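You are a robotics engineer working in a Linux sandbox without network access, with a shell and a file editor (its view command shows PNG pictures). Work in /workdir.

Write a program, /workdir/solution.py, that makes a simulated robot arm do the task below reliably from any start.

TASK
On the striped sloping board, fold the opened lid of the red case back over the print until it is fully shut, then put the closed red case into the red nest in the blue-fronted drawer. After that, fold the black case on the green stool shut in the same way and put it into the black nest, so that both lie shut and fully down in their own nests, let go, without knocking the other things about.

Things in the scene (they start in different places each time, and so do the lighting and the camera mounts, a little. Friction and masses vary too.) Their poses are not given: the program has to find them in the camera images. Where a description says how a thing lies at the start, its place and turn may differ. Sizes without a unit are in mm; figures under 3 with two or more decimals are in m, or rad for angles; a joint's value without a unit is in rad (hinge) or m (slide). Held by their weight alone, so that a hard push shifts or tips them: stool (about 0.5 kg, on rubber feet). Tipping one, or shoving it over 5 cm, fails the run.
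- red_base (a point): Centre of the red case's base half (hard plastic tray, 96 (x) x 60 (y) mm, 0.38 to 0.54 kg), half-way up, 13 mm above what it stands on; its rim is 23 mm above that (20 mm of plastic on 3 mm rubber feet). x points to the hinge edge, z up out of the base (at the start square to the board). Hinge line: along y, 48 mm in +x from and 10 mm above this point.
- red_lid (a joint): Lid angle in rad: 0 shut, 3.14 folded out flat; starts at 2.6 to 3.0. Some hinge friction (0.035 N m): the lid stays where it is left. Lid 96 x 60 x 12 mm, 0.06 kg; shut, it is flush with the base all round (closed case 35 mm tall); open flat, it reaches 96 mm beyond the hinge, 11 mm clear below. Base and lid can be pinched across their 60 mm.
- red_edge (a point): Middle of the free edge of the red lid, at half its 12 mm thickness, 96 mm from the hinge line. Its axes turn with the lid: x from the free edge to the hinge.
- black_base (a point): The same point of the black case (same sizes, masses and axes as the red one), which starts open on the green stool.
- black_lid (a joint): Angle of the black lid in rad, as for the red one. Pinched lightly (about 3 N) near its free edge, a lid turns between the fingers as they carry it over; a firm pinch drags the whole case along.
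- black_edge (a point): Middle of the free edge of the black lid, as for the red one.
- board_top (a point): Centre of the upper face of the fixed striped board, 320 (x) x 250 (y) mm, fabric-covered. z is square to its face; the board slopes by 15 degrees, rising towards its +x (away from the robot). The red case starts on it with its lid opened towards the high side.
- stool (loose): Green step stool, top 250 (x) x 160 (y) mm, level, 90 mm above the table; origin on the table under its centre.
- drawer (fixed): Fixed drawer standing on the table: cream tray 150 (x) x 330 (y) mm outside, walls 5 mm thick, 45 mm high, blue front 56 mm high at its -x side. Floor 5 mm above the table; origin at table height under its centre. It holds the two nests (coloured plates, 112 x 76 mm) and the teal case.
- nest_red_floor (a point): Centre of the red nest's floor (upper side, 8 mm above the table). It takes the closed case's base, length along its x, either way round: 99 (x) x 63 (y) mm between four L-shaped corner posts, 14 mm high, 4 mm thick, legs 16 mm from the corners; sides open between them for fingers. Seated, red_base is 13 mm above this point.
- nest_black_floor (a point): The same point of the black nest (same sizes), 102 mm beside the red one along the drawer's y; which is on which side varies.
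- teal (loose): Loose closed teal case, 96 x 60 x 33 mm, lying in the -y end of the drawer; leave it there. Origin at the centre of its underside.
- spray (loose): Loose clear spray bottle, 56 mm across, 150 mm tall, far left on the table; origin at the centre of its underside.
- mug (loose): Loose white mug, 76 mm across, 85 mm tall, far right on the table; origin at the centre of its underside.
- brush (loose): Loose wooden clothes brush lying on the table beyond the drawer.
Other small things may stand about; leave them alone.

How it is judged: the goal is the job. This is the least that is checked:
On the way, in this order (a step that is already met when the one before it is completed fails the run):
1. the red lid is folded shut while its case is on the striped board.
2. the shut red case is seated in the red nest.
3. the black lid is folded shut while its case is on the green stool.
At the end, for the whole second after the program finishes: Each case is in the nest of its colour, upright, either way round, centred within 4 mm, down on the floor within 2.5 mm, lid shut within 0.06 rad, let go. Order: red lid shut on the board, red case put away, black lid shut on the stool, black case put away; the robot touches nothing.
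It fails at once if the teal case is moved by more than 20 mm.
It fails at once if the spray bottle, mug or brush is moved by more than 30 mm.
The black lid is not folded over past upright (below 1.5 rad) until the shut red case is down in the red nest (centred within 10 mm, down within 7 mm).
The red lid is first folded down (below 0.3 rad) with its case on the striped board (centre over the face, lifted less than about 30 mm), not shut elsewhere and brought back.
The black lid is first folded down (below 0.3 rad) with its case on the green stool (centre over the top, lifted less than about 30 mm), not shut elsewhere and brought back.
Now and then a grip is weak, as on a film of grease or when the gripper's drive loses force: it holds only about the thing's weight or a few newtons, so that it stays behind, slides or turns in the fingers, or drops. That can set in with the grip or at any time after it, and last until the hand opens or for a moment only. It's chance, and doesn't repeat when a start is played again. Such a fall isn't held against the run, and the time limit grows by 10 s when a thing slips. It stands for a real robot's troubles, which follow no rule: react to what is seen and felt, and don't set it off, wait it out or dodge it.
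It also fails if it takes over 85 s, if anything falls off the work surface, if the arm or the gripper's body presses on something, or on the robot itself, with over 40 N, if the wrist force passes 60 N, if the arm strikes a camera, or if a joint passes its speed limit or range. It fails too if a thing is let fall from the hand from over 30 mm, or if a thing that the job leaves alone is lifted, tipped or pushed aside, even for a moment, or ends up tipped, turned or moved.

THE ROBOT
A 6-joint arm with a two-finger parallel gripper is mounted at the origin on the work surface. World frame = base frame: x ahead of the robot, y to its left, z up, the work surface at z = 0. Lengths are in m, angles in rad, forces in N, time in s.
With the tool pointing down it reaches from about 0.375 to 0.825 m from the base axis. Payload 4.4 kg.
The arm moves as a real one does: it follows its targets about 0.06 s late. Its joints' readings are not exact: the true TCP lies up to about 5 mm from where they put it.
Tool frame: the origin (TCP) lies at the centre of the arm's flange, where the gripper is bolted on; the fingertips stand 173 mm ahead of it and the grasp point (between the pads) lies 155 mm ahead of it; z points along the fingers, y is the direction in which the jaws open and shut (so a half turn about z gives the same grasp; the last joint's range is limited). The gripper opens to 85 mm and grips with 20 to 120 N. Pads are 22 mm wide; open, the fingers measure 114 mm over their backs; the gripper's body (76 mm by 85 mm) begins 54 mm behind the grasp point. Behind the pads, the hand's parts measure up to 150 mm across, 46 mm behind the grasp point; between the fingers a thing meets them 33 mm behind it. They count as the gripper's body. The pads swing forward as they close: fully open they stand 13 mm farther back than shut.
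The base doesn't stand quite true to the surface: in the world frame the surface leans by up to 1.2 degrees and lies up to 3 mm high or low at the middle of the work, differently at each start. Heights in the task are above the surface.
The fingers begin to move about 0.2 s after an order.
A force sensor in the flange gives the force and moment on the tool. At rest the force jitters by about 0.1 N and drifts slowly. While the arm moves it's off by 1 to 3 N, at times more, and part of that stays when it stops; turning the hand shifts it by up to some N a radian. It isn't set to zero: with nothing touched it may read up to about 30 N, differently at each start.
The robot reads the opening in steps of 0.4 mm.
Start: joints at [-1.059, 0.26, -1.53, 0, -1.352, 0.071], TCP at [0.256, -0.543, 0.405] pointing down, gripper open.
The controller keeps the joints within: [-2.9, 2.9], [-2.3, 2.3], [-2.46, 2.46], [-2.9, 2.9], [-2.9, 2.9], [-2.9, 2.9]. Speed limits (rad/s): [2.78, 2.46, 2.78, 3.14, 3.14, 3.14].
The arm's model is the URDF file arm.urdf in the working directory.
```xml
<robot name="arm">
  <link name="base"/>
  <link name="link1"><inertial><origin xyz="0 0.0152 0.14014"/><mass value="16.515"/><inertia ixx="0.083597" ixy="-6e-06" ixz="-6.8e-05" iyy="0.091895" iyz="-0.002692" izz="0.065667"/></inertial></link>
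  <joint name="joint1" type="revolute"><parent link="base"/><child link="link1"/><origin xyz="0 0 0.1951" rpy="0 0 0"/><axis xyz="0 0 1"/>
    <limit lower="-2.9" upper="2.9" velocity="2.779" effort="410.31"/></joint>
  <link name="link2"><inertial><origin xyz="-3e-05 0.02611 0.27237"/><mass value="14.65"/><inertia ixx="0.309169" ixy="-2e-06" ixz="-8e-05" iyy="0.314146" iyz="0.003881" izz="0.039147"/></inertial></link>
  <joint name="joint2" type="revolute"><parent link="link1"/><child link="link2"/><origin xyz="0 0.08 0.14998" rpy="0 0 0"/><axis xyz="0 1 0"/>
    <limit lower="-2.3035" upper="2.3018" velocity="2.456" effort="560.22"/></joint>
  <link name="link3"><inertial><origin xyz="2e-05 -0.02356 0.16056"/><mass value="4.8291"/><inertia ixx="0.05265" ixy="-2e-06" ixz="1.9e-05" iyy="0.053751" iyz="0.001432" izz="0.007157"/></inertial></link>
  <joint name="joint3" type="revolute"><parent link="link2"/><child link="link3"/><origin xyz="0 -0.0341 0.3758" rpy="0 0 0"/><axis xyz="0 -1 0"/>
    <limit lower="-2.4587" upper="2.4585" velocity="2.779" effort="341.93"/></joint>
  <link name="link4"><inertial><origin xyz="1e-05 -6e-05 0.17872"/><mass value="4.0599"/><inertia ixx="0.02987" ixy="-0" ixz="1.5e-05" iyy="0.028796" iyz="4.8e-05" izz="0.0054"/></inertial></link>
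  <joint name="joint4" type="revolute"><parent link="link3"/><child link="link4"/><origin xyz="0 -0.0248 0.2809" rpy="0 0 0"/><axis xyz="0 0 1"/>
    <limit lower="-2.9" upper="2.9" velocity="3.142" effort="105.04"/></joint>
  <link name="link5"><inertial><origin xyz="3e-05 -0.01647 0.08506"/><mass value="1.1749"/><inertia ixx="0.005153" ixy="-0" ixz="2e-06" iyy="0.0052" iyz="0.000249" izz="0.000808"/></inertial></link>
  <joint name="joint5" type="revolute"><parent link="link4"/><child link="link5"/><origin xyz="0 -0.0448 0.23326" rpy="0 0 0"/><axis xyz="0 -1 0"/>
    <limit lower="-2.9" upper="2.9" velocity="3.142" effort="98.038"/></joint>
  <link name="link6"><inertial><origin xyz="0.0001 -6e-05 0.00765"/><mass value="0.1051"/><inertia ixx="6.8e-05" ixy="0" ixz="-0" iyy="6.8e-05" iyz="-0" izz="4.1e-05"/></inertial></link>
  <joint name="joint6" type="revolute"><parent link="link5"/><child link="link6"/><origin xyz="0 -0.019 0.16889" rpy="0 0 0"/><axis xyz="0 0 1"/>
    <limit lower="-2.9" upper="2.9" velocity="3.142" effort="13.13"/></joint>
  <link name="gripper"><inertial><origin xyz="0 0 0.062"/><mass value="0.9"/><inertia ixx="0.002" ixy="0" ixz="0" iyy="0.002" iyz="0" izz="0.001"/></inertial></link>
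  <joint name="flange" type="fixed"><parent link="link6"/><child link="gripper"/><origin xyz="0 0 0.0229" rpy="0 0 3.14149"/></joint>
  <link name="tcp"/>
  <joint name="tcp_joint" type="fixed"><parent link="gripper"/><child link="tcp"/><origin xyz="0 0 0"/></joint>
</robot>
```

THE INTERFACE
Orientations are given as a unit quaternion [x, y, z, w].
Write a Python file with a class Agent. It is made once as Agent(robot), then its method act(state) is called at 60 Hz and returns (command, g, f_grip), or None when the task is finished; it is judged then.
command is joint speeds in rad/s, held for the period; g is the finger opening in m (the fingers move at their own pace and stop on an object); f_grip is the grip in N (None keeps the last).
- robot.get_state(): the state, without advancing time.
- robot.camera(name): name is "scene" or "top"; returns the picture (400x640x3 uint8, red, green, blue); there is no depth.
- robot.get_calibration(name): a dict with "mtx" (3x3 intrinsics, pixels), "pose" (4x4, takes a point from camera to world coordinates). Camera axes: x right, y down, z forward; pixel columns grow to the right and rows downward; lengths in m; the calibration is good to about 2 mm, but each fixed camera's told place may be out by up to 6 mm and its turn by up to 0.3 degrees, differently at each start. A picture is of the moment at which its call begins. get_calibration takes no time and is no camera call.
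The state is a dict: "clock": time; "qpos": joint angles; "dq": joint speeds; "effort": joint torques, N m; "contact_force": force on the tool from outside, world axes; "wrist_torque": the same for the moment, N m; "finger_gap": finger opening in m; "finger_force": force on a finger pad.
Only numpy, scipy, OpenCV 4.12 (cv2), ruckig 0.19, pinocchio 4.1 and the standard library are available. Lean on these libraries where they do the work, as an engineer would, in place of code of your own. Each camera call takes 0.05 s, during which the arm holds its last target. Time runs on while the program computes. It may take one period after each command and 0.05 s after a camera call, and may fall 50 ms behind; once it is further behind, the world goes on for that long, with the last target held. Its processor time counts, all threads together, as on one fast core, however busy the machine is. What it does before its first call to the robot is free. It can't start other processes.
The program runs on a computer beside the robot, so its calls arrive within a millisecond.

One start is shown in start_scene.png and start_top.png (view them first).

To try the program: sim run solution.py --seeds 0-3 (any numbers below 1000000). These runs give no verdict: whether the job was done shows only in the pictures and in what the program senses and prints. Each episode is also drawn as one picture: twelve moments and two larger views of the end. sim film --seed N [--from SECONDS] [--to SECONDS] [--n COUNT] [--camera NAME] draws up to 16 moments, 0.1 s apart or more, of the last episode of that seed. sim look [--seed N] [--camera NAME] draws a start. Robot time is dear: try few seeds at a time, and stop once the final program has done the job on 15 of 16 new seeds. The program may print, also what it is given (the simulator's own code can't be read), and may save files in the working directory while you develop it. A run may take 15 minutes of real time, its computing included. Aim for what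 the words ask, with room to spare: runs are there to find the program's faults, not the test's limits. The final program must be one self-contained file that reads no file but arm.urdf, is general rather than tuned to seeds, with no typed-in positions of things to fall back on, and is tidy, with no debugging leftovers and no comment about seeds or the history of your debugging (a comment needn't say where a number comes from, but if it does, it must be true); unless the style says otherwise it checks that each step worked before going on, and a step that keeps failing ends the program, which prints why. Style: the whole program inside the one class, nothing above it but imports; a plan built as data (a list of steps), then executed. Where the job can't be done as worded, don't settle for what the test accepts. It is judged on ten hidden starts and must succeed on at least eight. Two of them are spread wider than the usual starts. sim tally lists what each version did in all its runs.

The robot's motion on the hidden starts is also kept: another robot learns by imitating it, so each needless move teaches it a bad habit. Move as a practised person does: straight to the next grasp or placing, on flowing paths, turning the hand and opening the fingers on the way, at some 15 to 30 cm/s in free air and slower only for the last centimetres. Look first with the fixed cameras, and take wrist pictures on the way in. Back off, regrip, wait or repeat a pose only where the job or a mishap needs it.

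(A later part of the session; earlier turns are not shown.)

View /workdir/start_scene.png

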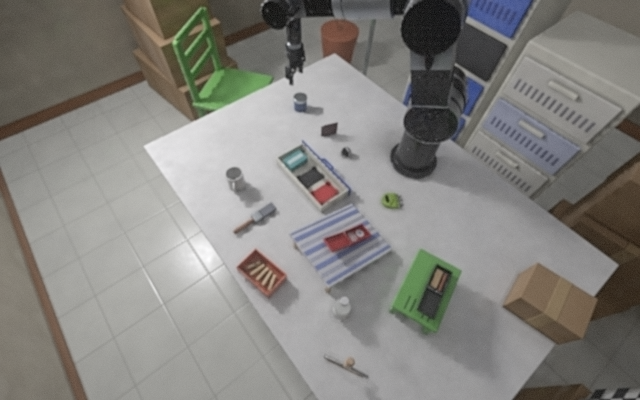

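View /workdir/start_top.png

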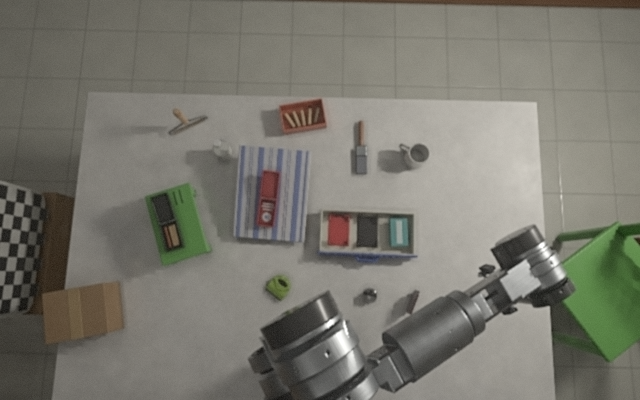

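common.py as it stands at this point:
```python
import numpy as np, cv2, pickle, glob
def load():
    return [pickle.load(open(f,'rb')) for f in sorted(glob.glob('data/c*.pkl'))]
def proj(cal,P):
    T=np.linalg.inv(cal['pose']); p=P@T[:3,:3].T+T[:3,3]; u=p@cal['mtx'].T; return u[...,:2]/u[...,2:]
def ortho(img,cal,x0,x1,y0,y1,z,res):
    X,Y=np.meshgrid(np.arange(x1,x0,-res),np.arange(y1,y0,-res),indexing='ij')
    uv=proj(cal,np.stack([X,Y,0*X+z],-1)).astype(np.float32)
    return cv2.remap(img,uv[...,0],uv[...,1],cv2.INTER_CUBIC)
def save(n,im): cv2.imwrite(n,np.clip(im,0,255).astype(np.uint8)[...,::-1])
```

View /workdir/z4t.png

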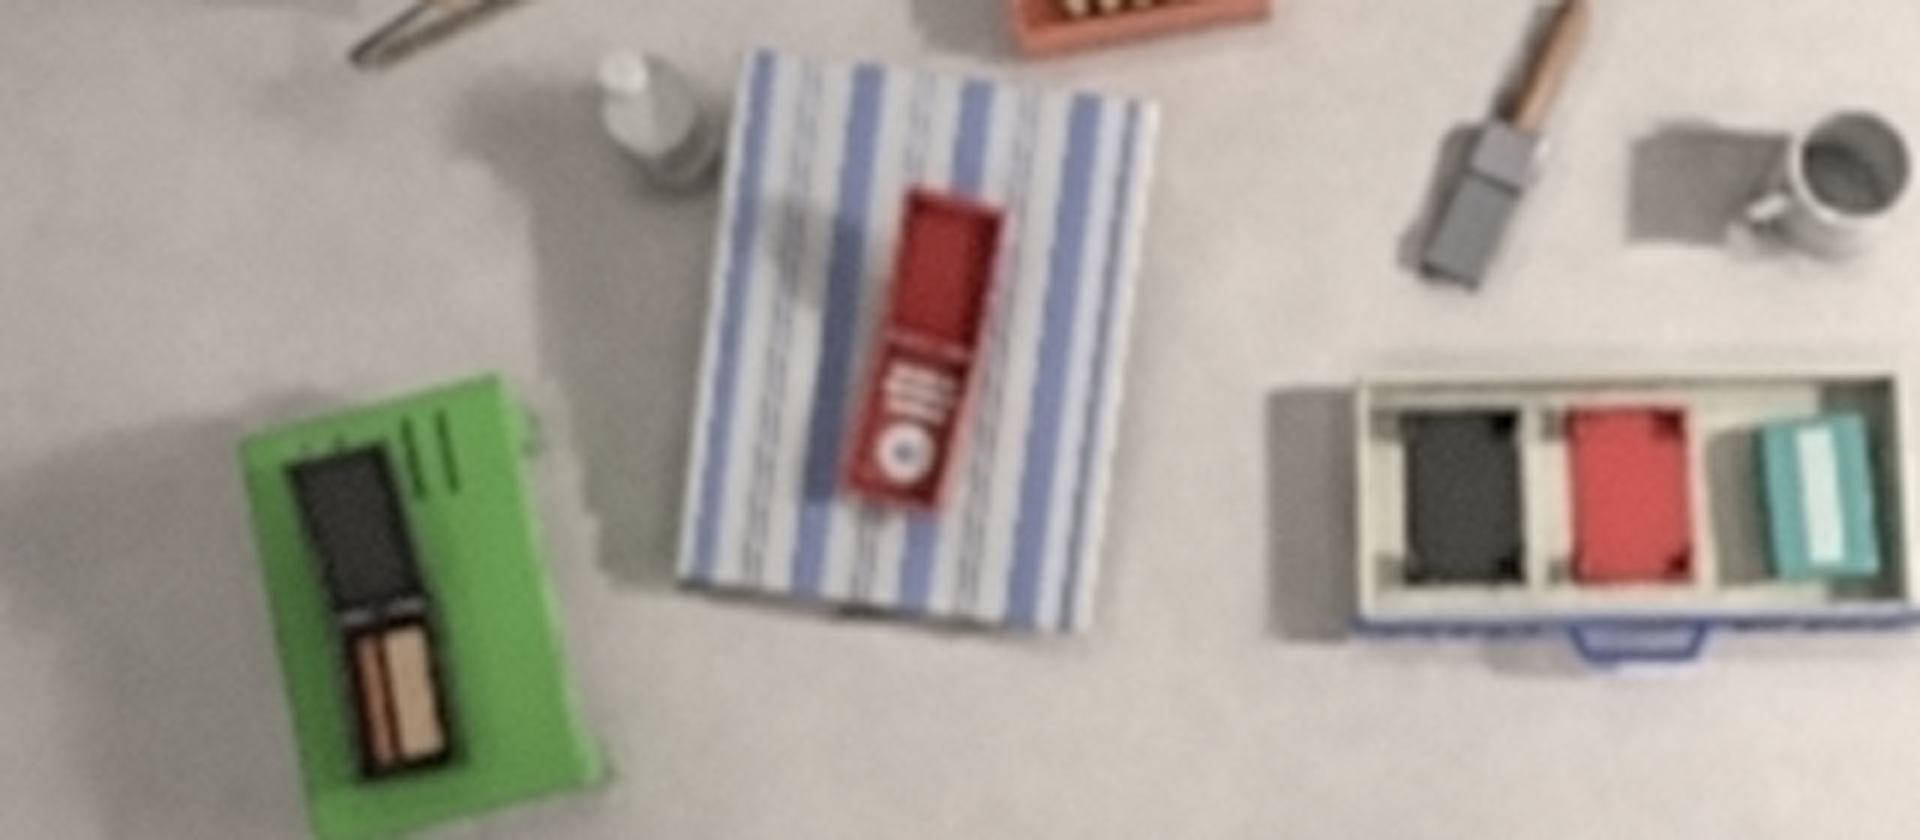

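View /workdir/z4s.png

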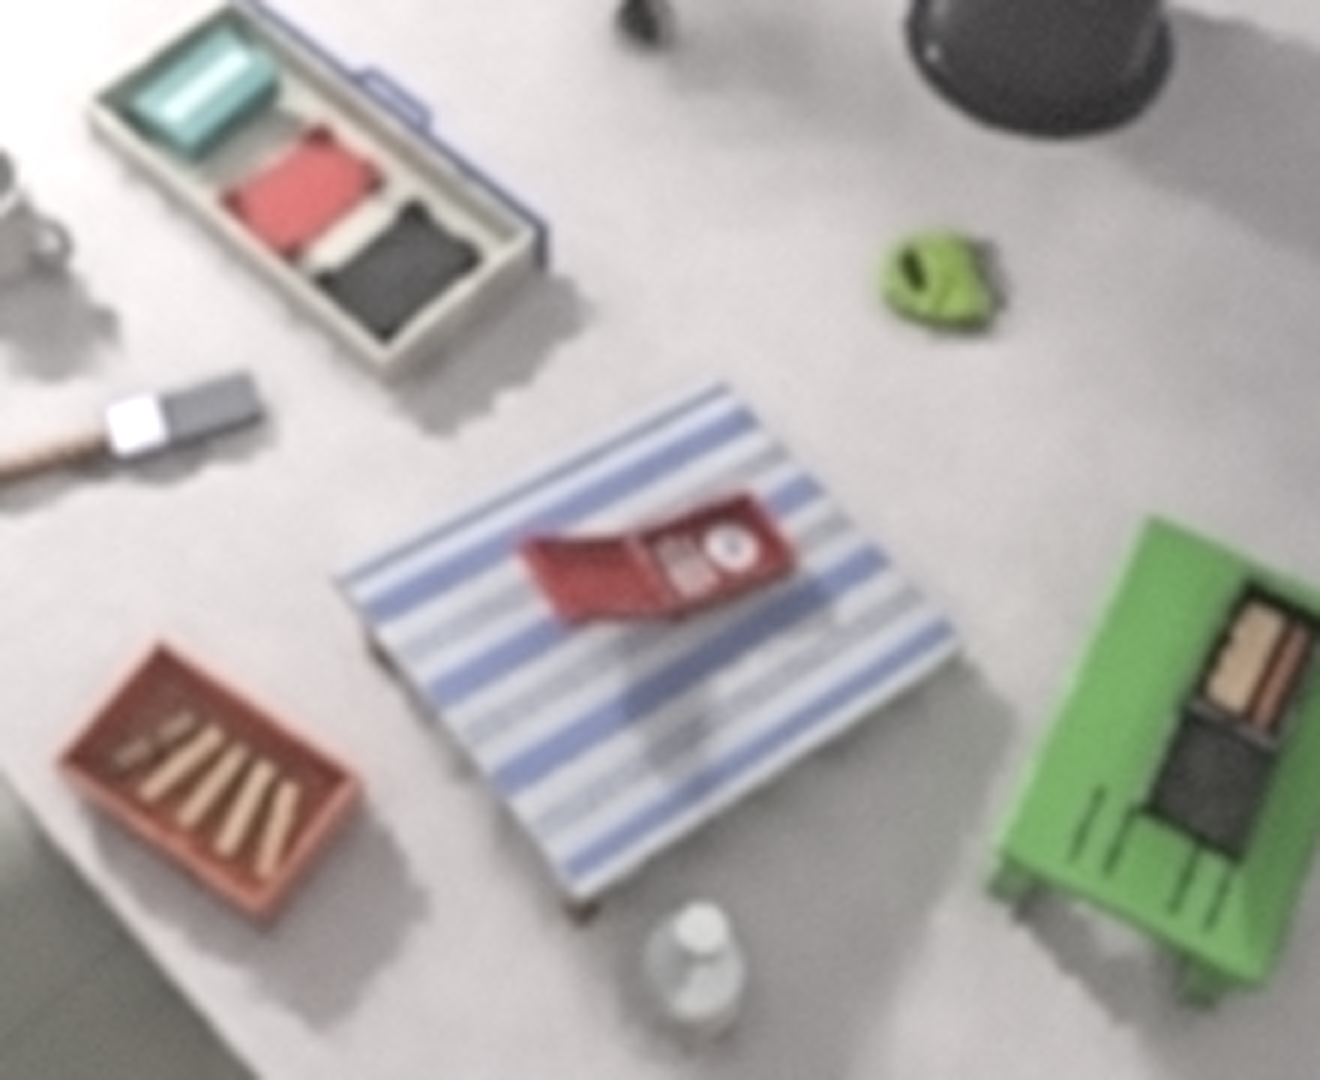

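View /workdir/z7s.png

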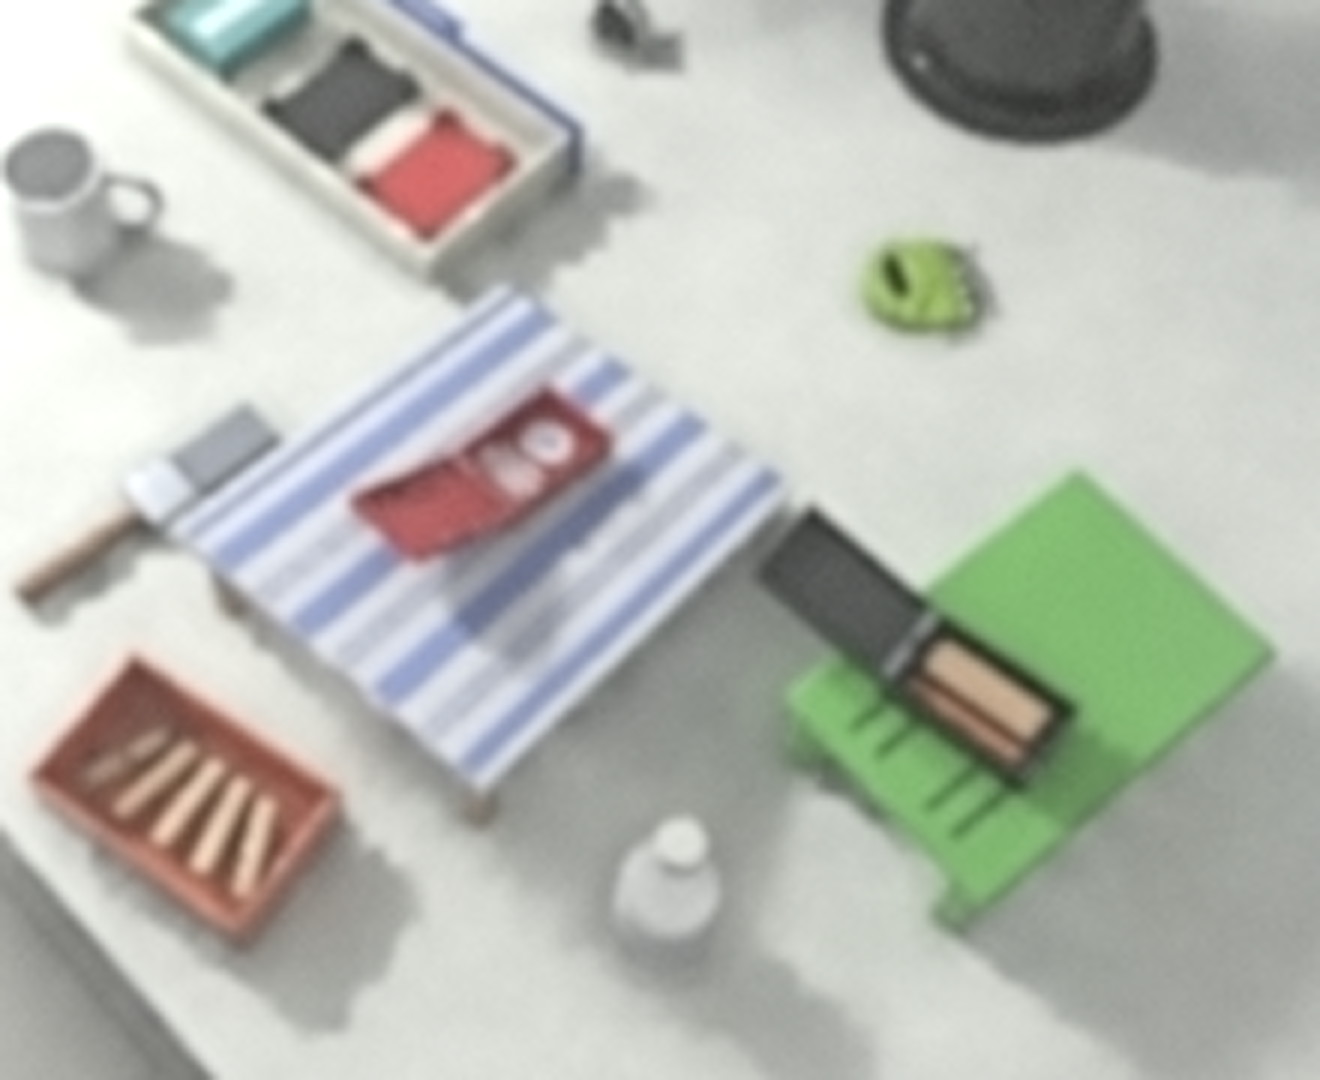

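```bash
cd /workdir; cat > vis.py <<'E'
import itertools

import cv2
import numpy as np
import pinocchio as pin
from scipy.optimize import least_squares


class Agent:
    CAMERAS = ("top", "scene")
    LENGTH, WIDTH, FEET, RIM, LID = 0.096, 0.060, 0.003, 0.023, 0.012
    SLOPE = np.radians(15)
    STOOL_TOP = 0.090
    NEST_FLOOR, NEST_PITCH, POST = 0.008, 0.102, 0.014
    CELL = 0.003
    MAP_X, MAP_Y = np.arange(0.15, 1.0, CELL), np.arange(-0.75, 0.85, CELL)

    # ------------------------------------------------------------------ geometry

    @staticmethod
    def pose(xyz=(0, 0, 0), turn=(0, 0, 0)):
        T = np.eye(4)
        T[:3, :3] = pin.exp3(np.asarray(turn, float))
        T[:3, 3] = xyz
        return T

    @staticmethod
    def apply(T, points):
        return np.asarray(points) @ T[:3, :3].T + T[:3, 3]

    def project(self, mtx, camera_pose, points):
        p = (points - camera_pose[:3, 3]) @ camera_pose[:3, :3] @ mtx.T
        return p[..., :2] / p[..., 2:]

    def lid_frame(self, angle):
        """Lid in its case's frame: origin on the hinge, the lid reaching along -x, its outside +z."""
        return self.pose((self.LENGTH / 2, 0, self.RIM), (0, angle, 0))

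    def case_boxes(self, colour):
        """Boxes are (colour or None if it only hides things, on the lid?, low corner, high corner)."""
        x, y = self.LENGTH / 2, self.WIDTH / 2
        return [(colour, False, (-x, -y, self.FEET), (x, y, self.RIM)),
                (colour, True, (-2 * x, -y, 0), (0, y, self.LID))]

    def drawer_boxes(self, nest_y):
        boxes = [(None, False, (0.070, -0.165, 0), (0.075, 0.165, 0.045)),
                 (None, False, (-0.080, -0.165, 0), (-0.070, 0.165, 0.056)),
                 (None, False, (-0.075, 0.160, 0), (0.075, 0.165, 0.045))]
        floor, top = self.NEST_FLOOR, self.NEST_FLOOR + self.POST
        for colour, y in nest_y.items():
            boxes.append((colour, False, (-0.056, y - 0.038, 0.005), (0.056, y + 0.038, floor)))
            for sx, sy in itertools.product((-1, 1), repeat=2):
                a, b = (sx * 0.0335, y + sy * 0.0155, floor), (sx * 0.0535, y + sy * 0.0355, top)
                boxes.append((None, False, np.minimum(a, b), np.maximum(a, b)))
        return boxes

    # ------------------------------------------------------------------ vision

    def picture(self, name):
        return self.robot.camera(name).astype(np.float32)

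    @staticmethod
    def shade(image, colour):
        """One channel that is high on the given colour and low on its surroundings."""
        r, g, b = np.moveaxis(image, -1, 0)
        if colour == "red":
            return r - g
        return -g - 1.5 * np.maximum(g - np.maximum(r, b), 0)

    def plan_view(self, image, name, height):
        """The picture redrawn as a map of the level plane at the given height."""
        mtx, camera_pose = self.cameras[name]
        grid = np.array([[0, self.CELL, self.MAP_X[0]], [self.CELL, 0, self.MAP_Y[0]], [0, 0, height]])
        grid[:, 2] -= camera_pose[:3, 3]
        return cv2.warpPerspective(image, mtx @ camera_pose[:3, :3].T @ grid, (len(self.MAP_Y), len(self.MAP_X)),
                                   flags=cv2.INTER_LINEAR | cv2.WARP_INVERSE_MAP, borderMode=cv2.BORDER_REPLICATE)

    @staticmethod
    def colour_masks(view):
        r, g, b = np.moveaxis(view + 1.0, -1, 0)
        brightest = np.maximum(np.maximum(r, g), b)
        grey = np.median(brightest[::4, ::4])
        masks = {"red": (r > 1.55 * g) & (g - b < 0.2 * (r - g)) & (r > 0.25 * grey),
                 "green": (g > 1.25 * r) & (g > 1.35 * b),
                 "blue": (b > 1.15 * r) & (b > 1.12 * g),
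                 "teal": (g > 1.25 * r) & (b > 1.25 * r) & (b < 1.15 * g),
                 "tan": (r > 1.15 * g) & (r > 1.3 * b)}
        masks["black"] = (brightest < 0.55 * grey) & ~masks["green"] & ~masks["red"]
        return {name: mask.astype(np.float32) for name, mask in masks.items()}

    def match(self, masks, pattern, yaws, near=None):
        """Best (score, x, y, yaw) of a pattern of (mask name, weight, x, y, length, width) patches."""
        reach = max(np.hypot(abs(x) + l / 2, abs(y) + w / 2) for _, _, x, y, l, w in pattern)
        n = int(reach / self.CELL) + 1
        u, v = np.mgrid[-n:n + 1, -n:n + 1] * self.CELL
        rows, cols = slice(0, None), slice(0, None)
        if near is not None:
            (cx, cy), radius = near
            rows = slice(*np.searchsorted(self.MAP_X, (cx - radius - reach, cx + radius + reach)))
            cols = slice(*np.searchsorted(self.MAP_Y, (cy - radius - reach, cy + radius + reach)))
        best = (-np.inf,)
        for yaw in yaws:
            along, across = u * np.cos(yaw) + v * np.sin(yaw), v * np.cos(yaw) - u * np.sin(yaw)
            kernels = {}
            for name, weight, x, y, length, width in pattern:
                patch = (abs(along - x) <= length / 2) & (abs(across - y) <= width / 2)
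                kernels[name] = kernels.get(name, 0) + weight * patch / patch.sum()
            score = sum(cv2.filter2D(masks[name][rows, cols], -1, kernel, borderType=cv2.BORDER_CONSTANT)
                        for name, kernel in kernels.items())
            _, peak, _, (j, i) = cv2.minMaxLoc(score)
            best = max(best, (peak, self.MAP_X[rows][i], self.MAP_Y[cols][j], yaw))
        return best

    def densest(self, mask, size):
        """Centre of the square of the given size that holds most of the mask."""
        n = int(size / self.CELL)
        _, _, _, (j, i) = cv2.minMaxLoc(cv2.blur(cv2.blur(mask, (n, n)), (n // 2, n // 2)))
        return np.array([self.MAP_X[i], self.MAP_Y[j]])

    def frames(self, thing, change=np.zeros(7)):
        """World frames of a thing's body and lid after a change of (place, turn, lid angle)."""
        body = thing["pose"] @ self.pose(change[:3], change[3:6])
        return body, body @ self.lid_frame(thing["lid"] + change[6])

    def outline(self, thing, name):
        """Visible points on the outline of a thing's coloured boxes: local place, on the lid?, normal, colour."""
        mtx, camera_pose = self.cameras[name]
        eye = camera_pose[:3, 3]
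        frames = self.frames(thing)
        eyes = [self.apply(np.linalg.inv(F), eye) for F in frames]
        parts = []
        for index, (colour, on_lid, low, high) in enumerate(thing["boxes"]):
            if colour is None:
                continue
            ends, local_eye = np.array([low, high]), eyes[on_lid]
            facing = np.array([local_eye < ends[0], local_eye > ends[1]])
            for axis, i, j in itertools.product(range(3), (0, 1), (0, 1)):
                a, b = (axis + 1) % 3, (axis + 2) % 3
                steps = np.arange(ends[0, axis] + 0.006, ends[1, axis] - 0.0055, 0.004)
                if facing[i, a] == facing[j, b] or not len(steps):
                    continue
                local = np.empty((len(steps), 3))
                local[:, axis], local[:, a], local[:, b] = steps, ends[i, a], ends[j, b]
                world = self.apply(frames[on_lid], local)
                out = np.cross(world[0] - eye, frames[on_lid][:3, axis])
                out *= np.sign(out @ (world[0] - self.apply(frames[on_lid], ends.mean(0)))) / np.linalg.norm(out)
                normal = camera_pose[:3, :2].T @ out
                parts.append((local, world, *(np.repeat([value], len(steps), 0) for value in
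                                              (out, normal / np.linalg.norm(normal), on_lid, colour, index))))
        local, world, out, normal, on_lid, colour, owner = map(np.concatenate, zip(*parts))
        clear = np.ones(len(world), bool)
        for index, (box_colour, box_on_lid, low, high) in enumerate(thing["boxes"]):
            for margin in (0.004,) if box_colour else (0.004, -0.003):
                ray = self.apply(np.linalg.inv(frames[box_on_lid]), world + margin * out) - eyes[box_on_lid]
                t = (np.array([low, high])[:, None] - eyes[box_on_lid]) / ray
                clear &= (t.min(0).max(1) > t.max(0).min(1)) | (owner == index)
        return local[clear], on_lid[clear], normal[clear], colour[clear], world[clear]

    def find_edges(self, thing, name, image, search):
        """Where the picture shows the outline: (local place, on the lid?, normal, place along it), share found."""
        local, on_lid, normal, colour, world = self.outline(thing, name)
        if not len(local):
            return (local, on_lid, normal, np.zeros(0)), 0.0
        pixel = self.project(*self.cameras[name], world)
        steps = np.arange(-search - 1, search + 1.01, 0.25)
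        grid = (pixel[:, None] + steps[:, None] * normal[:, None]).astype(np.float32)
        strip = cv2.remap(image, grid[..., 0], grid[..., 1], cv2.INTER_CUBIC, borderMode=cv2.BORDER_REPLICATE)
        red = (colour == "red")[:, None]
        profile = np.where(red, self.shade(strip, "red"), self.shade(strip, "black"))
        fall = profile[:, :-6] - profile[:, 6:]
        merit = fall / np.where(red, 60.0, 10.0 - profile[:, :-6])
        peak = np.zeros_like(fall, bool)
        peak[:, 1:-1] = (fall[:, 1:-1] >= fall[:, :-2]) & (fall[:, 1:-1] > fall[:, 2:])
        merit = np.where(peak, merit * np.exp(-0.5 * (steps[3:-3] / search) ** 2), 0)
        rows, k = np.arange(len(fall)), merit.argmax(1).clip(1, fall.shape[1] - 2)
        before, at, after = (fall[rows, k + d] for d in (-1, 0, 1))
        found = merit[rows, k] > 0.15
        offset = steps[3:-3][k] + 0.125 * (before - after) / np.minimum(before - 2 * at + after, -1e-6)
        seen = (pixel * normal).sum(1) + offset
        return (local[found], on_lid[found], normal[found], seen[found]), np.mean(found & (abs(offset) < 0.8))

    def fit(self, things, images, searches, calibrate=False):
        """Move the things until their outlines lie on the edges in the pictures.

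        Each thing's "spread" says how far its place, turn and lid angle may be out (0: held). With calibrate,
        the cameras' poses and the table's height and lean are refined too, within their stated tolerances.
        """
        told, table = dict(self.cameras), self.table
        starts = [dict(thing) for thing in things]
        shared = np.array([0.003] * 3 + [0.0022] * 3)
        spread = np.concatenate([np.r_[shared, shared, 0, 0, 0.002, 0.01, 0.01, 0] * calibrate]
                                + [thing["spread"] for thing in things])
        free, from_table = spread > 0, np.linalg.inv(table)

        def place(z):
            x = np.zeros(len(spread))
            x[free] = z * spread[free]
            for k, name in enumerate(self.CAMERAS):
                self.cameras[name] = told[name][0], told[name][1] @ self.pose(*x[6 * k:6 * k + 6].reshape(2, 3))
            self.table = table @ self.pose(x[12:15], x[15:18])
            for thing, start, change in zip(things, starts, x[18:].reshape(-1, 7)):
                thing["pose"] = self.table @ from_table @ start["pose"] @ self.pose(change[:3], change[3:6])
                thing["lid"] = start["lid"] + change[6]

        def misfit(z):
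            place(z)
            errors = []
            for thing, views in zip(things, edges):
                body, lid = self.frames(thing)
                for name, ((local, on_lid, normal, seen), _) in views.items():
                    world = np.where(on_lid[:, None], self.apply(lid, local), self.apply(body, local))
                    errors.append((self.project(*self.cameras[name], world) * normal).sum(1) - seen)
            errors = np.concatenate(errors)
            scale = 0.25 * search
            return np.r_[errors / (1 + (errors / scale) ** 2) ** 0.25 / 0.7, z]

        z = np.zeros(free.sum())
        for search in searches:
            edges = [{name: self.find_edges(thing, name, image, search) for name, image in images.items()}
                     for thing in things]
            z = least_squares(misfit, z, diff_step=None, max_nfev=4, ftol=1e-2).x
            place(z)
        for thing, views in zip(things, edges):
            thing["seen"] = {name: share for name, (_, share) in views.items()}
        self.dbg = edges, z

    def survey(self):
        """Find the drawer and both open cases, and bring the two cameras into agreement."""
        images = {name: self.picture(name) for name in self.CAMERAS}
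        turns = np.radians(np.arange(-32, 33, 4))

        low = self.colour_masks(self.plan_view(images["top"], "top", self.NEST_FLOOR))
        options = []
        for red_y, black_y in ((0, self.NEST_PITCH), (self.NEST_PITCH, 0)):
            pattern = [("red", 1, 0, red_y, 0.112, 0.076), ("black", 1, 0, black_y, 0.112, 0.076),
                       ("teal", 0.3, 0, -self.NEST_PITCH, 0.11, 0.08)]
            options.append((self.match(low, pattern, turns, (self.densest(low["teal"], 0.09), 0.13)), red_y, black_y))
        (score, x, y, yaw), red_y, black_y = max(options)
        self.nest_y = {"red": red_y, "black": black_y}
        self.drawer = {"pose": self.pose((x, y, 0), (0, 0, yaw)), "lid": 0.0, "boxes": self.drawer_boxes(self.nest_y),
                       "spread": (0.02, 0.02, 0, 0, 0, 0.1, 0)}
        sc=[score]

        level = self.colour_masks(self.plan_view(images["top"], "top", self.STOOL_TOP + self.RIM))
        pattern = [("tan", 1, 0, 0, 0.08, 0.045), ("black", 1, 0.093, 0, 0.09, 0.06), ("black", 0.7, 0, 0, 0.096, 0.06),
                   ("green", -1, 0.045, 0, 0.186, 0.06)]
        stool = self.densest(level["green"] * self.REACH, 0.2)
        score, x, y, yaw = self.match(level, pattern, np.radians(np.arange(0, 360, 8)), (stool, 0.08))
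        black = {"pose": self.pose((x, y, self.STOOL_TOP), (0, 0, yaw)), "lid": 2.8, "boxes": self.case_boxes("black"),
                 "spread": (0.02, 0.02, 0, 0, 0, 0.2, 0.2)}
        sc.append(score)

        board = self.densest(level["blue"], 0.25)
        pattern = [("red", 1, 0.04, 0, 0.176, 0.06), ("red", -1, 0.04, 0, 0.21, 0.09)]
        score, x, y, yaw = self.match(level, pattern, turns * 1.5, (board, 0.08))
        sc.append(score)
        red = {"pose": self.stand_on_board(images, level, board, (x, y), yaw), "lid": 2.8,
               "boxes": self.case_boxes("red"), "spread": (0.02, 0.02, 0.03, 0, 0, 0.2, 0.2)}
        self.cases = {"red": red, "black": black}
        self.fit([self.drawer, red, black], images, (6, 4, 2.5, 1.5), calibrate=True)
        self.sc=sc
        return images

    REACH = (np.hypot(*np.meshgrid(MAP_Y, MAP_X)) < 0.9).astype(np.float32)

    def stand_on_board(self, images, masks, board, xy, yaw):
        """First guess of the red case's pose: the stripes give the way the board rises, two cameras its height."""
        eye = self.cameras["top"][1][:3, 3]
        seen = np.r_[xy, self.STOOL_TOP + self.RIM]
        u, v = np.meshgrid(np.arange(-0.045, 0.13, 0.005), np.arange(-0.028, 0.029, 0.004))
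        lid = np.maximum(u - self.LENGTH / 2, 0)
        face = np.stack([u, v, self.RIM + 0.3 * lid], -1)
        redness = self.shade(images["scene"], "red")

        def guess(height, rise):
            T = self.pose(eye + (seen - eye) * (eye[2] - height) / (eye[2] - seen[2]), (0, 0, rise))
            return T @ self.pose(turn=(0, -self.SLOPE, 0)) @ self.pose((0, 0, -self.RIM), (0, 0, yaw - rise))

        def sample(image, name, T, points):
            pixel = self.project(*self.cameras[name], self.apply(T, points)).astype(np.float32)
            return cv2.remap(image, pixel[..., 0], pixel[..., 1], cv2.INTER_LINEAR)

        height = max(np.arange(0.03, 0.22, 0.004), key=lambda h: sample(redness, "scene", guess(h, yaw), face).mean())
        blueness = np.clip(images["top"][..., 2] - images["top"][..., 0], 0, None)
        u, v = np.meshgrid(np.arange(-0.11, 0.15, 0.005), np.arange(-0.1, 0.1, 0.003))
        cloth = np.stack([u, v, 0 * u], -1)

        def stripiness(rise):
            T = guess(height, rise) @ self.pose(turn=(0, 0, rise - yaw))
            return sample(blueness, "top", T, cloth).mean(1).var()

        self.rise=max(np.radians(np.arange(-35, 35.1, 1)), key=stripiness)
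        return guess(height, self.rise)
E
cat > tv.py <<'E'
import sys,time,importlib
from common import *
from vis import Agent
cv2.setNumThreads(1)
class R:
    def __init__(s,d): s.d=d
    def camera(s,n): return s.d[n][0]
def overlay(a,th,name,img,S=6,W=36):
    c=a.project(*a.cameras[name],a.apply(th['pose'],[0.04,0,0.02] if th['lid']>1 else [0,0.04*(len(th['boxes'])>10),0.01])).astype(int)
    pad=cv2.copyMakeBorder(img,W,W,W,W,0)
    cr=cv2.resize(pad[c[1]:c[1]+2*W,c[0]:c[0]+2*W],None,fx=S,fy=S,interpolation=cv2.INTER_CUBIC)*1.3
    w=a.outline(th,name)[-1]
    for p in (a.project(*a.cameras[name],w)-c+W+0.5)*S-0.5: cv2.circle(cr,tuple(np.round(p).astype(int)),1,(255,255,0),-1)
    return cr
if __name__=='__main__':
  rows=[]
  np.set_printoptions(precision=3,suppress=True,linewidth=200)
  for i,d in enumerate(load()):
    a=Agent(); a.robot=R(d); a.cameras={n:(d[n+'_cal']['mtx'],d[n+'_cal']['pose']) for n in a.CAMERAS}; a.table=a.pose((0.55,0.1,0))
    t=time.process_time(); im=a.survey(); t=time.process_time()-t
    th=[a.drawer,a.cases['red'],a.cases['black']]
    print(i,f'{t:.2f}',np.array(a.sc).round(2),[np.round(list(x['seen'].values()),2).tolist() for x in th],th[1]['pose'][:3,3],f"{th[1]['lid']:.2f} {th[2]['lid']:.2f} rise {np.degrees(a.rise):.0f}",a.dbg[1][:15].round(1))
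    rows.append(np.hstack([overlay(a,x,n,im[n],S=4) for x in th for n in a.CAMERAS]))
  for k in range(4): save(f'o{k}.png',np.vstack(rows[k*6:k*6+6]))
E
OMP_NUM_THREADS=1 python3 tv.py
```

View /workdir/o0.png

```text
0 0.80 [1.89 2.2  0.28] [[0.99, 1.0], [0.98, 0.97], [0.74, 0.84]] [0.429 0.054 0.066] 2.98 2.63 rise -9 [ 0.4  1.1 -1.8 -1.2  0.3 -0.5 -0.9  1.  -0.9 -0.8 -0.6  0.4 -1.2  1.2 -0.3]
1 0.74 [1.85 2.09 0.27] [[0.98, 0.97], [0.96, 0.88], [0.67, 0.86]] [0.44  0.165 0.062] 2.80 2.75 rise 8 [ 0.9 -0.8 -1.1  0.7  0.6  0.2  1.1 -0.1 -0.8  0.3  0.8  0.1 -1.3  0.2 -0.3]
2 0.78 [1.84 2.07 0.32] [[1.0, 1.0], [0.94, 0.97], [0.84, 0.86]] [0.49  0.012 0.062] 2.74 2.73 rise -8 [-0.   0.9 -0.9 -1.2 -0.3 -0.1 -0.9 -0.3 -1.9  0.6 -0.8  0.2 -1.6  1.7 -1.6]
3 0.68 [1.84 1.87 0.3 ] [[0.99, 0.8], [0.98, 0.97], [0.52, 0.77]] [0.435 0.143 0.056] 2.88 2.87 rise 2 [-0.1 -0.1 -1.5  0.1 -0.5 -0.5 -0.2 -0.5 -0.9  0.6  0.2  0.4 -1.7 -0.4 -1.3]
4 0.75 [1.87 2.15 0.3 ] [[1.0, 0.83], [0.98, 0.94], [0.52, 0.84]] [0.548 0.152 0.062] 2.72 2.66 rise -8 [ 0.1  0.  -2.3 -0.1 -0.2 -1.  -0.3  0.5 -0.  -0.5  0.4  0.8 -1.3 -0.2 -0.5]
5 0.79 [1.93 1.74 0.29] [[0.97, 0.98], [0.98, 0.97], [0.52, 0.83]] [0.533 0.022 0.056] 2.78 2.73 rise -4 [ 0.5  0.1 -1.7 -0.1  0.3 -0.7  0.   0.3 -1.  -0.2  0.3  0.8 -1.6  0.9  0.1]
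6 0.70 [1.77 1.95 0.25] [[0.91, 0.99], [0.95, 0.82], [0.62, 0.8]] [0.475 0.155 0.068] 3.05 2.58 rise -2 [-0.   0.  -0.5  0.   0.  -0.2 -0.1 -0.6 -1.2  0.5  0.3  0.  -1.3 -0.3 -0.6]
7 0.74 [1.97 2.03 0.  ] [[0.99, 0.97], [0.0, 0.02], [0.64, 0.82]] [ 0.748 -0.71   0.172] 2.80 2.79 rise 35 [ 0.1 -0.3 -1.9  0.2 -0.2 -0.6  0.1 -0.5 -0.8  0.2  0.7  0.4 -1.9 -1.  -0.9]
8 0.78 [1.88 2.06 0.28] [[0.93, 0.9], [0.98, 0.95], [0.65, 0.61]] [0.538 0.041 0.063] 2.73 2.84 rise -2 [ 0.   0.5 -1.6 -0.5 -0.2  0.1 -0.6  0.1 -1.2  0.1 -0.5 -0.  -1.6  0.1 -0.3]
9 0.66 [1.87 1.98 0.29] [[0.99, 0.97], [0.98, 0.96], [0.58, 0.84]] [0.468 0.157 0.061] 2.88 2.64 rise 5 [-0.   0.7 -1.1 -0.9 -0.3 -0.4 -0.9  0.1 -1.  -0.1 -0.4  0.3 -1.2 -0.4 -0.7]
10 0.73 [1.72 2.09 0.27] [[1.0, 0.85], [0.89, 0.92], [0.83, 0.82]] [0.53  0.103 0.063] 2.81 2.74 rise -6 [-0.   0.1 -1.4  0.  -0.4 -0.8 -0.3 -0.2 -0.7  0.4  0.3  0.7 -1.4  0.  -0.7]
11 0.70 [1.88 2.03 0.3 ] [[0.97, 0.83], [0.96, 0.91], [0.73, 0.89]] [ 0.427 -0.006  0.059] 2.85 2.69 rise -8 [ 0.2 -0.5 -1.9  0.6  0.2 -0.   0.3 -0.4 -0.8  0.1  0.5 -0.1 -2.  -0.9  0.3]
12 0.77 [1.89 2.13 0.29] [[0.98, 0.87], [0.96, 0.99], [0.72, 0.68]] [0.495 0.16  0.058] 2.81 2.80 rise -6 [ 0.6  0.1 -1.4  0.   0.4 -0.4  0.2 -0.3 -2.   0.1  0.9  0.1 -2.2 -1.7 -0.7]
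13 0.80 [1.79 2.07 0.28] [[1.0, 0.8], [0.93, 0.97], [0.72, 0.79]] [0.535 0.161 0.059] 2.84 2.84 rise -5 [ 0.5  0.8 -0.8 -0.9  0.4 -0.1 -0.4  0.3 -1.6 -0.3 -0.3  0.1 -1.2 -0.1 -0.4]
14 0.82 [1.94 2.11 0.32] [[1.0, 0.94], [0.93, 0.94], [0.66, 0.83]] [0.427 0.006 0.061] 2.71 2.83 rise 7 [ 0.3 -0.1 -1.  -0.1 -0.2  0.1  0.1 -0.5 -1.3  0.6  0.1 -0.1 -1.5 -0.8 -1.2]
15 0.69 [1.91 2.11 0.29] [[0.99, 0.99], [0.98, 0.97], [0.81, 0.67]] [0.595 0.085 0.059] 2.62 2.96 rise -3 [-0.5  0.  -1.2 -0.2 -0.9  0.5 -0.5 -1.1 -1.4  1.1 -0.6 -0.4 -2.  -1.  -1.2]
16 0.87 [1.61 1.9  0.23] [[0.99, 0.97], [0.93, 1.0], [0.83, 0.79]] [0.485 0.162 0.061] 2.73 2.60 rise -8 [ 0.5  0.4 -0.5 -0.5  0.5 -0.2 -0.1 -0.5 -2.5  0.6  0.2  0.1 -1.9  0.7 -1. ]
17 0.91 [1.74 1.94 0.24] [[1.0, 0.79], [0.84, 0.96], [0.82, 0.79]] [ 0.525 -0.06   0.059] 2.76 2.60 rise -2 [ 0.6 -0.6 -1.1  0.7  0.6 -0.9  0.9 -0.3 -0.9  0.5  1.5  0.6 -1.4  1.  -1.1]
18 0.81 [1.91 1.91 0.29] [[1.0, 0.89], [0.97, 0.9], [0.53, 0.84]] [0.491 0.059 0.063] 2.82 2.60 rise -7 [ 0.3 -0.  -0.9 -0.   0.1  0.   0.1 -0.4 -1.3  0.2  0.   0.  -1.5 -0.3  0.1]
19 0.72 [1.8  2.   0.26] [[1.0, 0.89], [0.96, 0.96], [0.79, 0.91]] [0.51  0.122 0.059] 2.61 2.74 rise -8 [ 0.5  0.7 -2.  -0.8  0.4 -0.7 -0.4  0.7 -1.2 -0.6  0.3  0.5 -1.7  0.1 -1.4]
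20 0.57 [0.64 1.89 0.3 ] [[0.22, 0.0], [0.92, 0.96], [0.73, 0.62]] [ 0.521 -0.061  0.065] 2.81 2.71 rise 1 [ 0.  -0.2 -1.   0.1 -0.4 -0.1 -0.  -0.6 -1.2  0.4  0.3  0.  -1.6 -2.  -0.9]
21 0.73 [1.42 2.1  0.26] [[1.0, 0.99], [0.93, 0.97], [0.62, 0.76]] [0.498 0.219 0.063] 2.82 2.79 rise -8 [ 0.7  0.8 -0.7 -1.   0.7 -0.6 -0.2  0.7 -1.4 -0.8  0.4  0.4 -0.9 -1.  -1.2]
22 0.84 [1.96 2.02 0.28] [[0.99, 0.84], [0.95, 0.9], [0.74, 0.84]] [0.527 0.083 0.063] 3.06 2.74 rise 3 [-0.4  0.4 -1.4 -0.7 -0.8 -0.6 -0.9 -0.3 -0.9  0.2 -0.4  0.5 -1.5 -0.7 -1.1]
23 0.81 [1.86 1.8  0.3 ] [[0.98, 0.97], [0.94, 0.97], [0.75, 0.74]] [0.451 0.131 0.063] 2.91 2.76 rise -7 [-0.4  0.4 -1.8 -0.5 -0.8 -0.7 -0.9 -0.4 -0.9  0.1 -0.2  0.5 -1.8 -1.1 -0.9]
```

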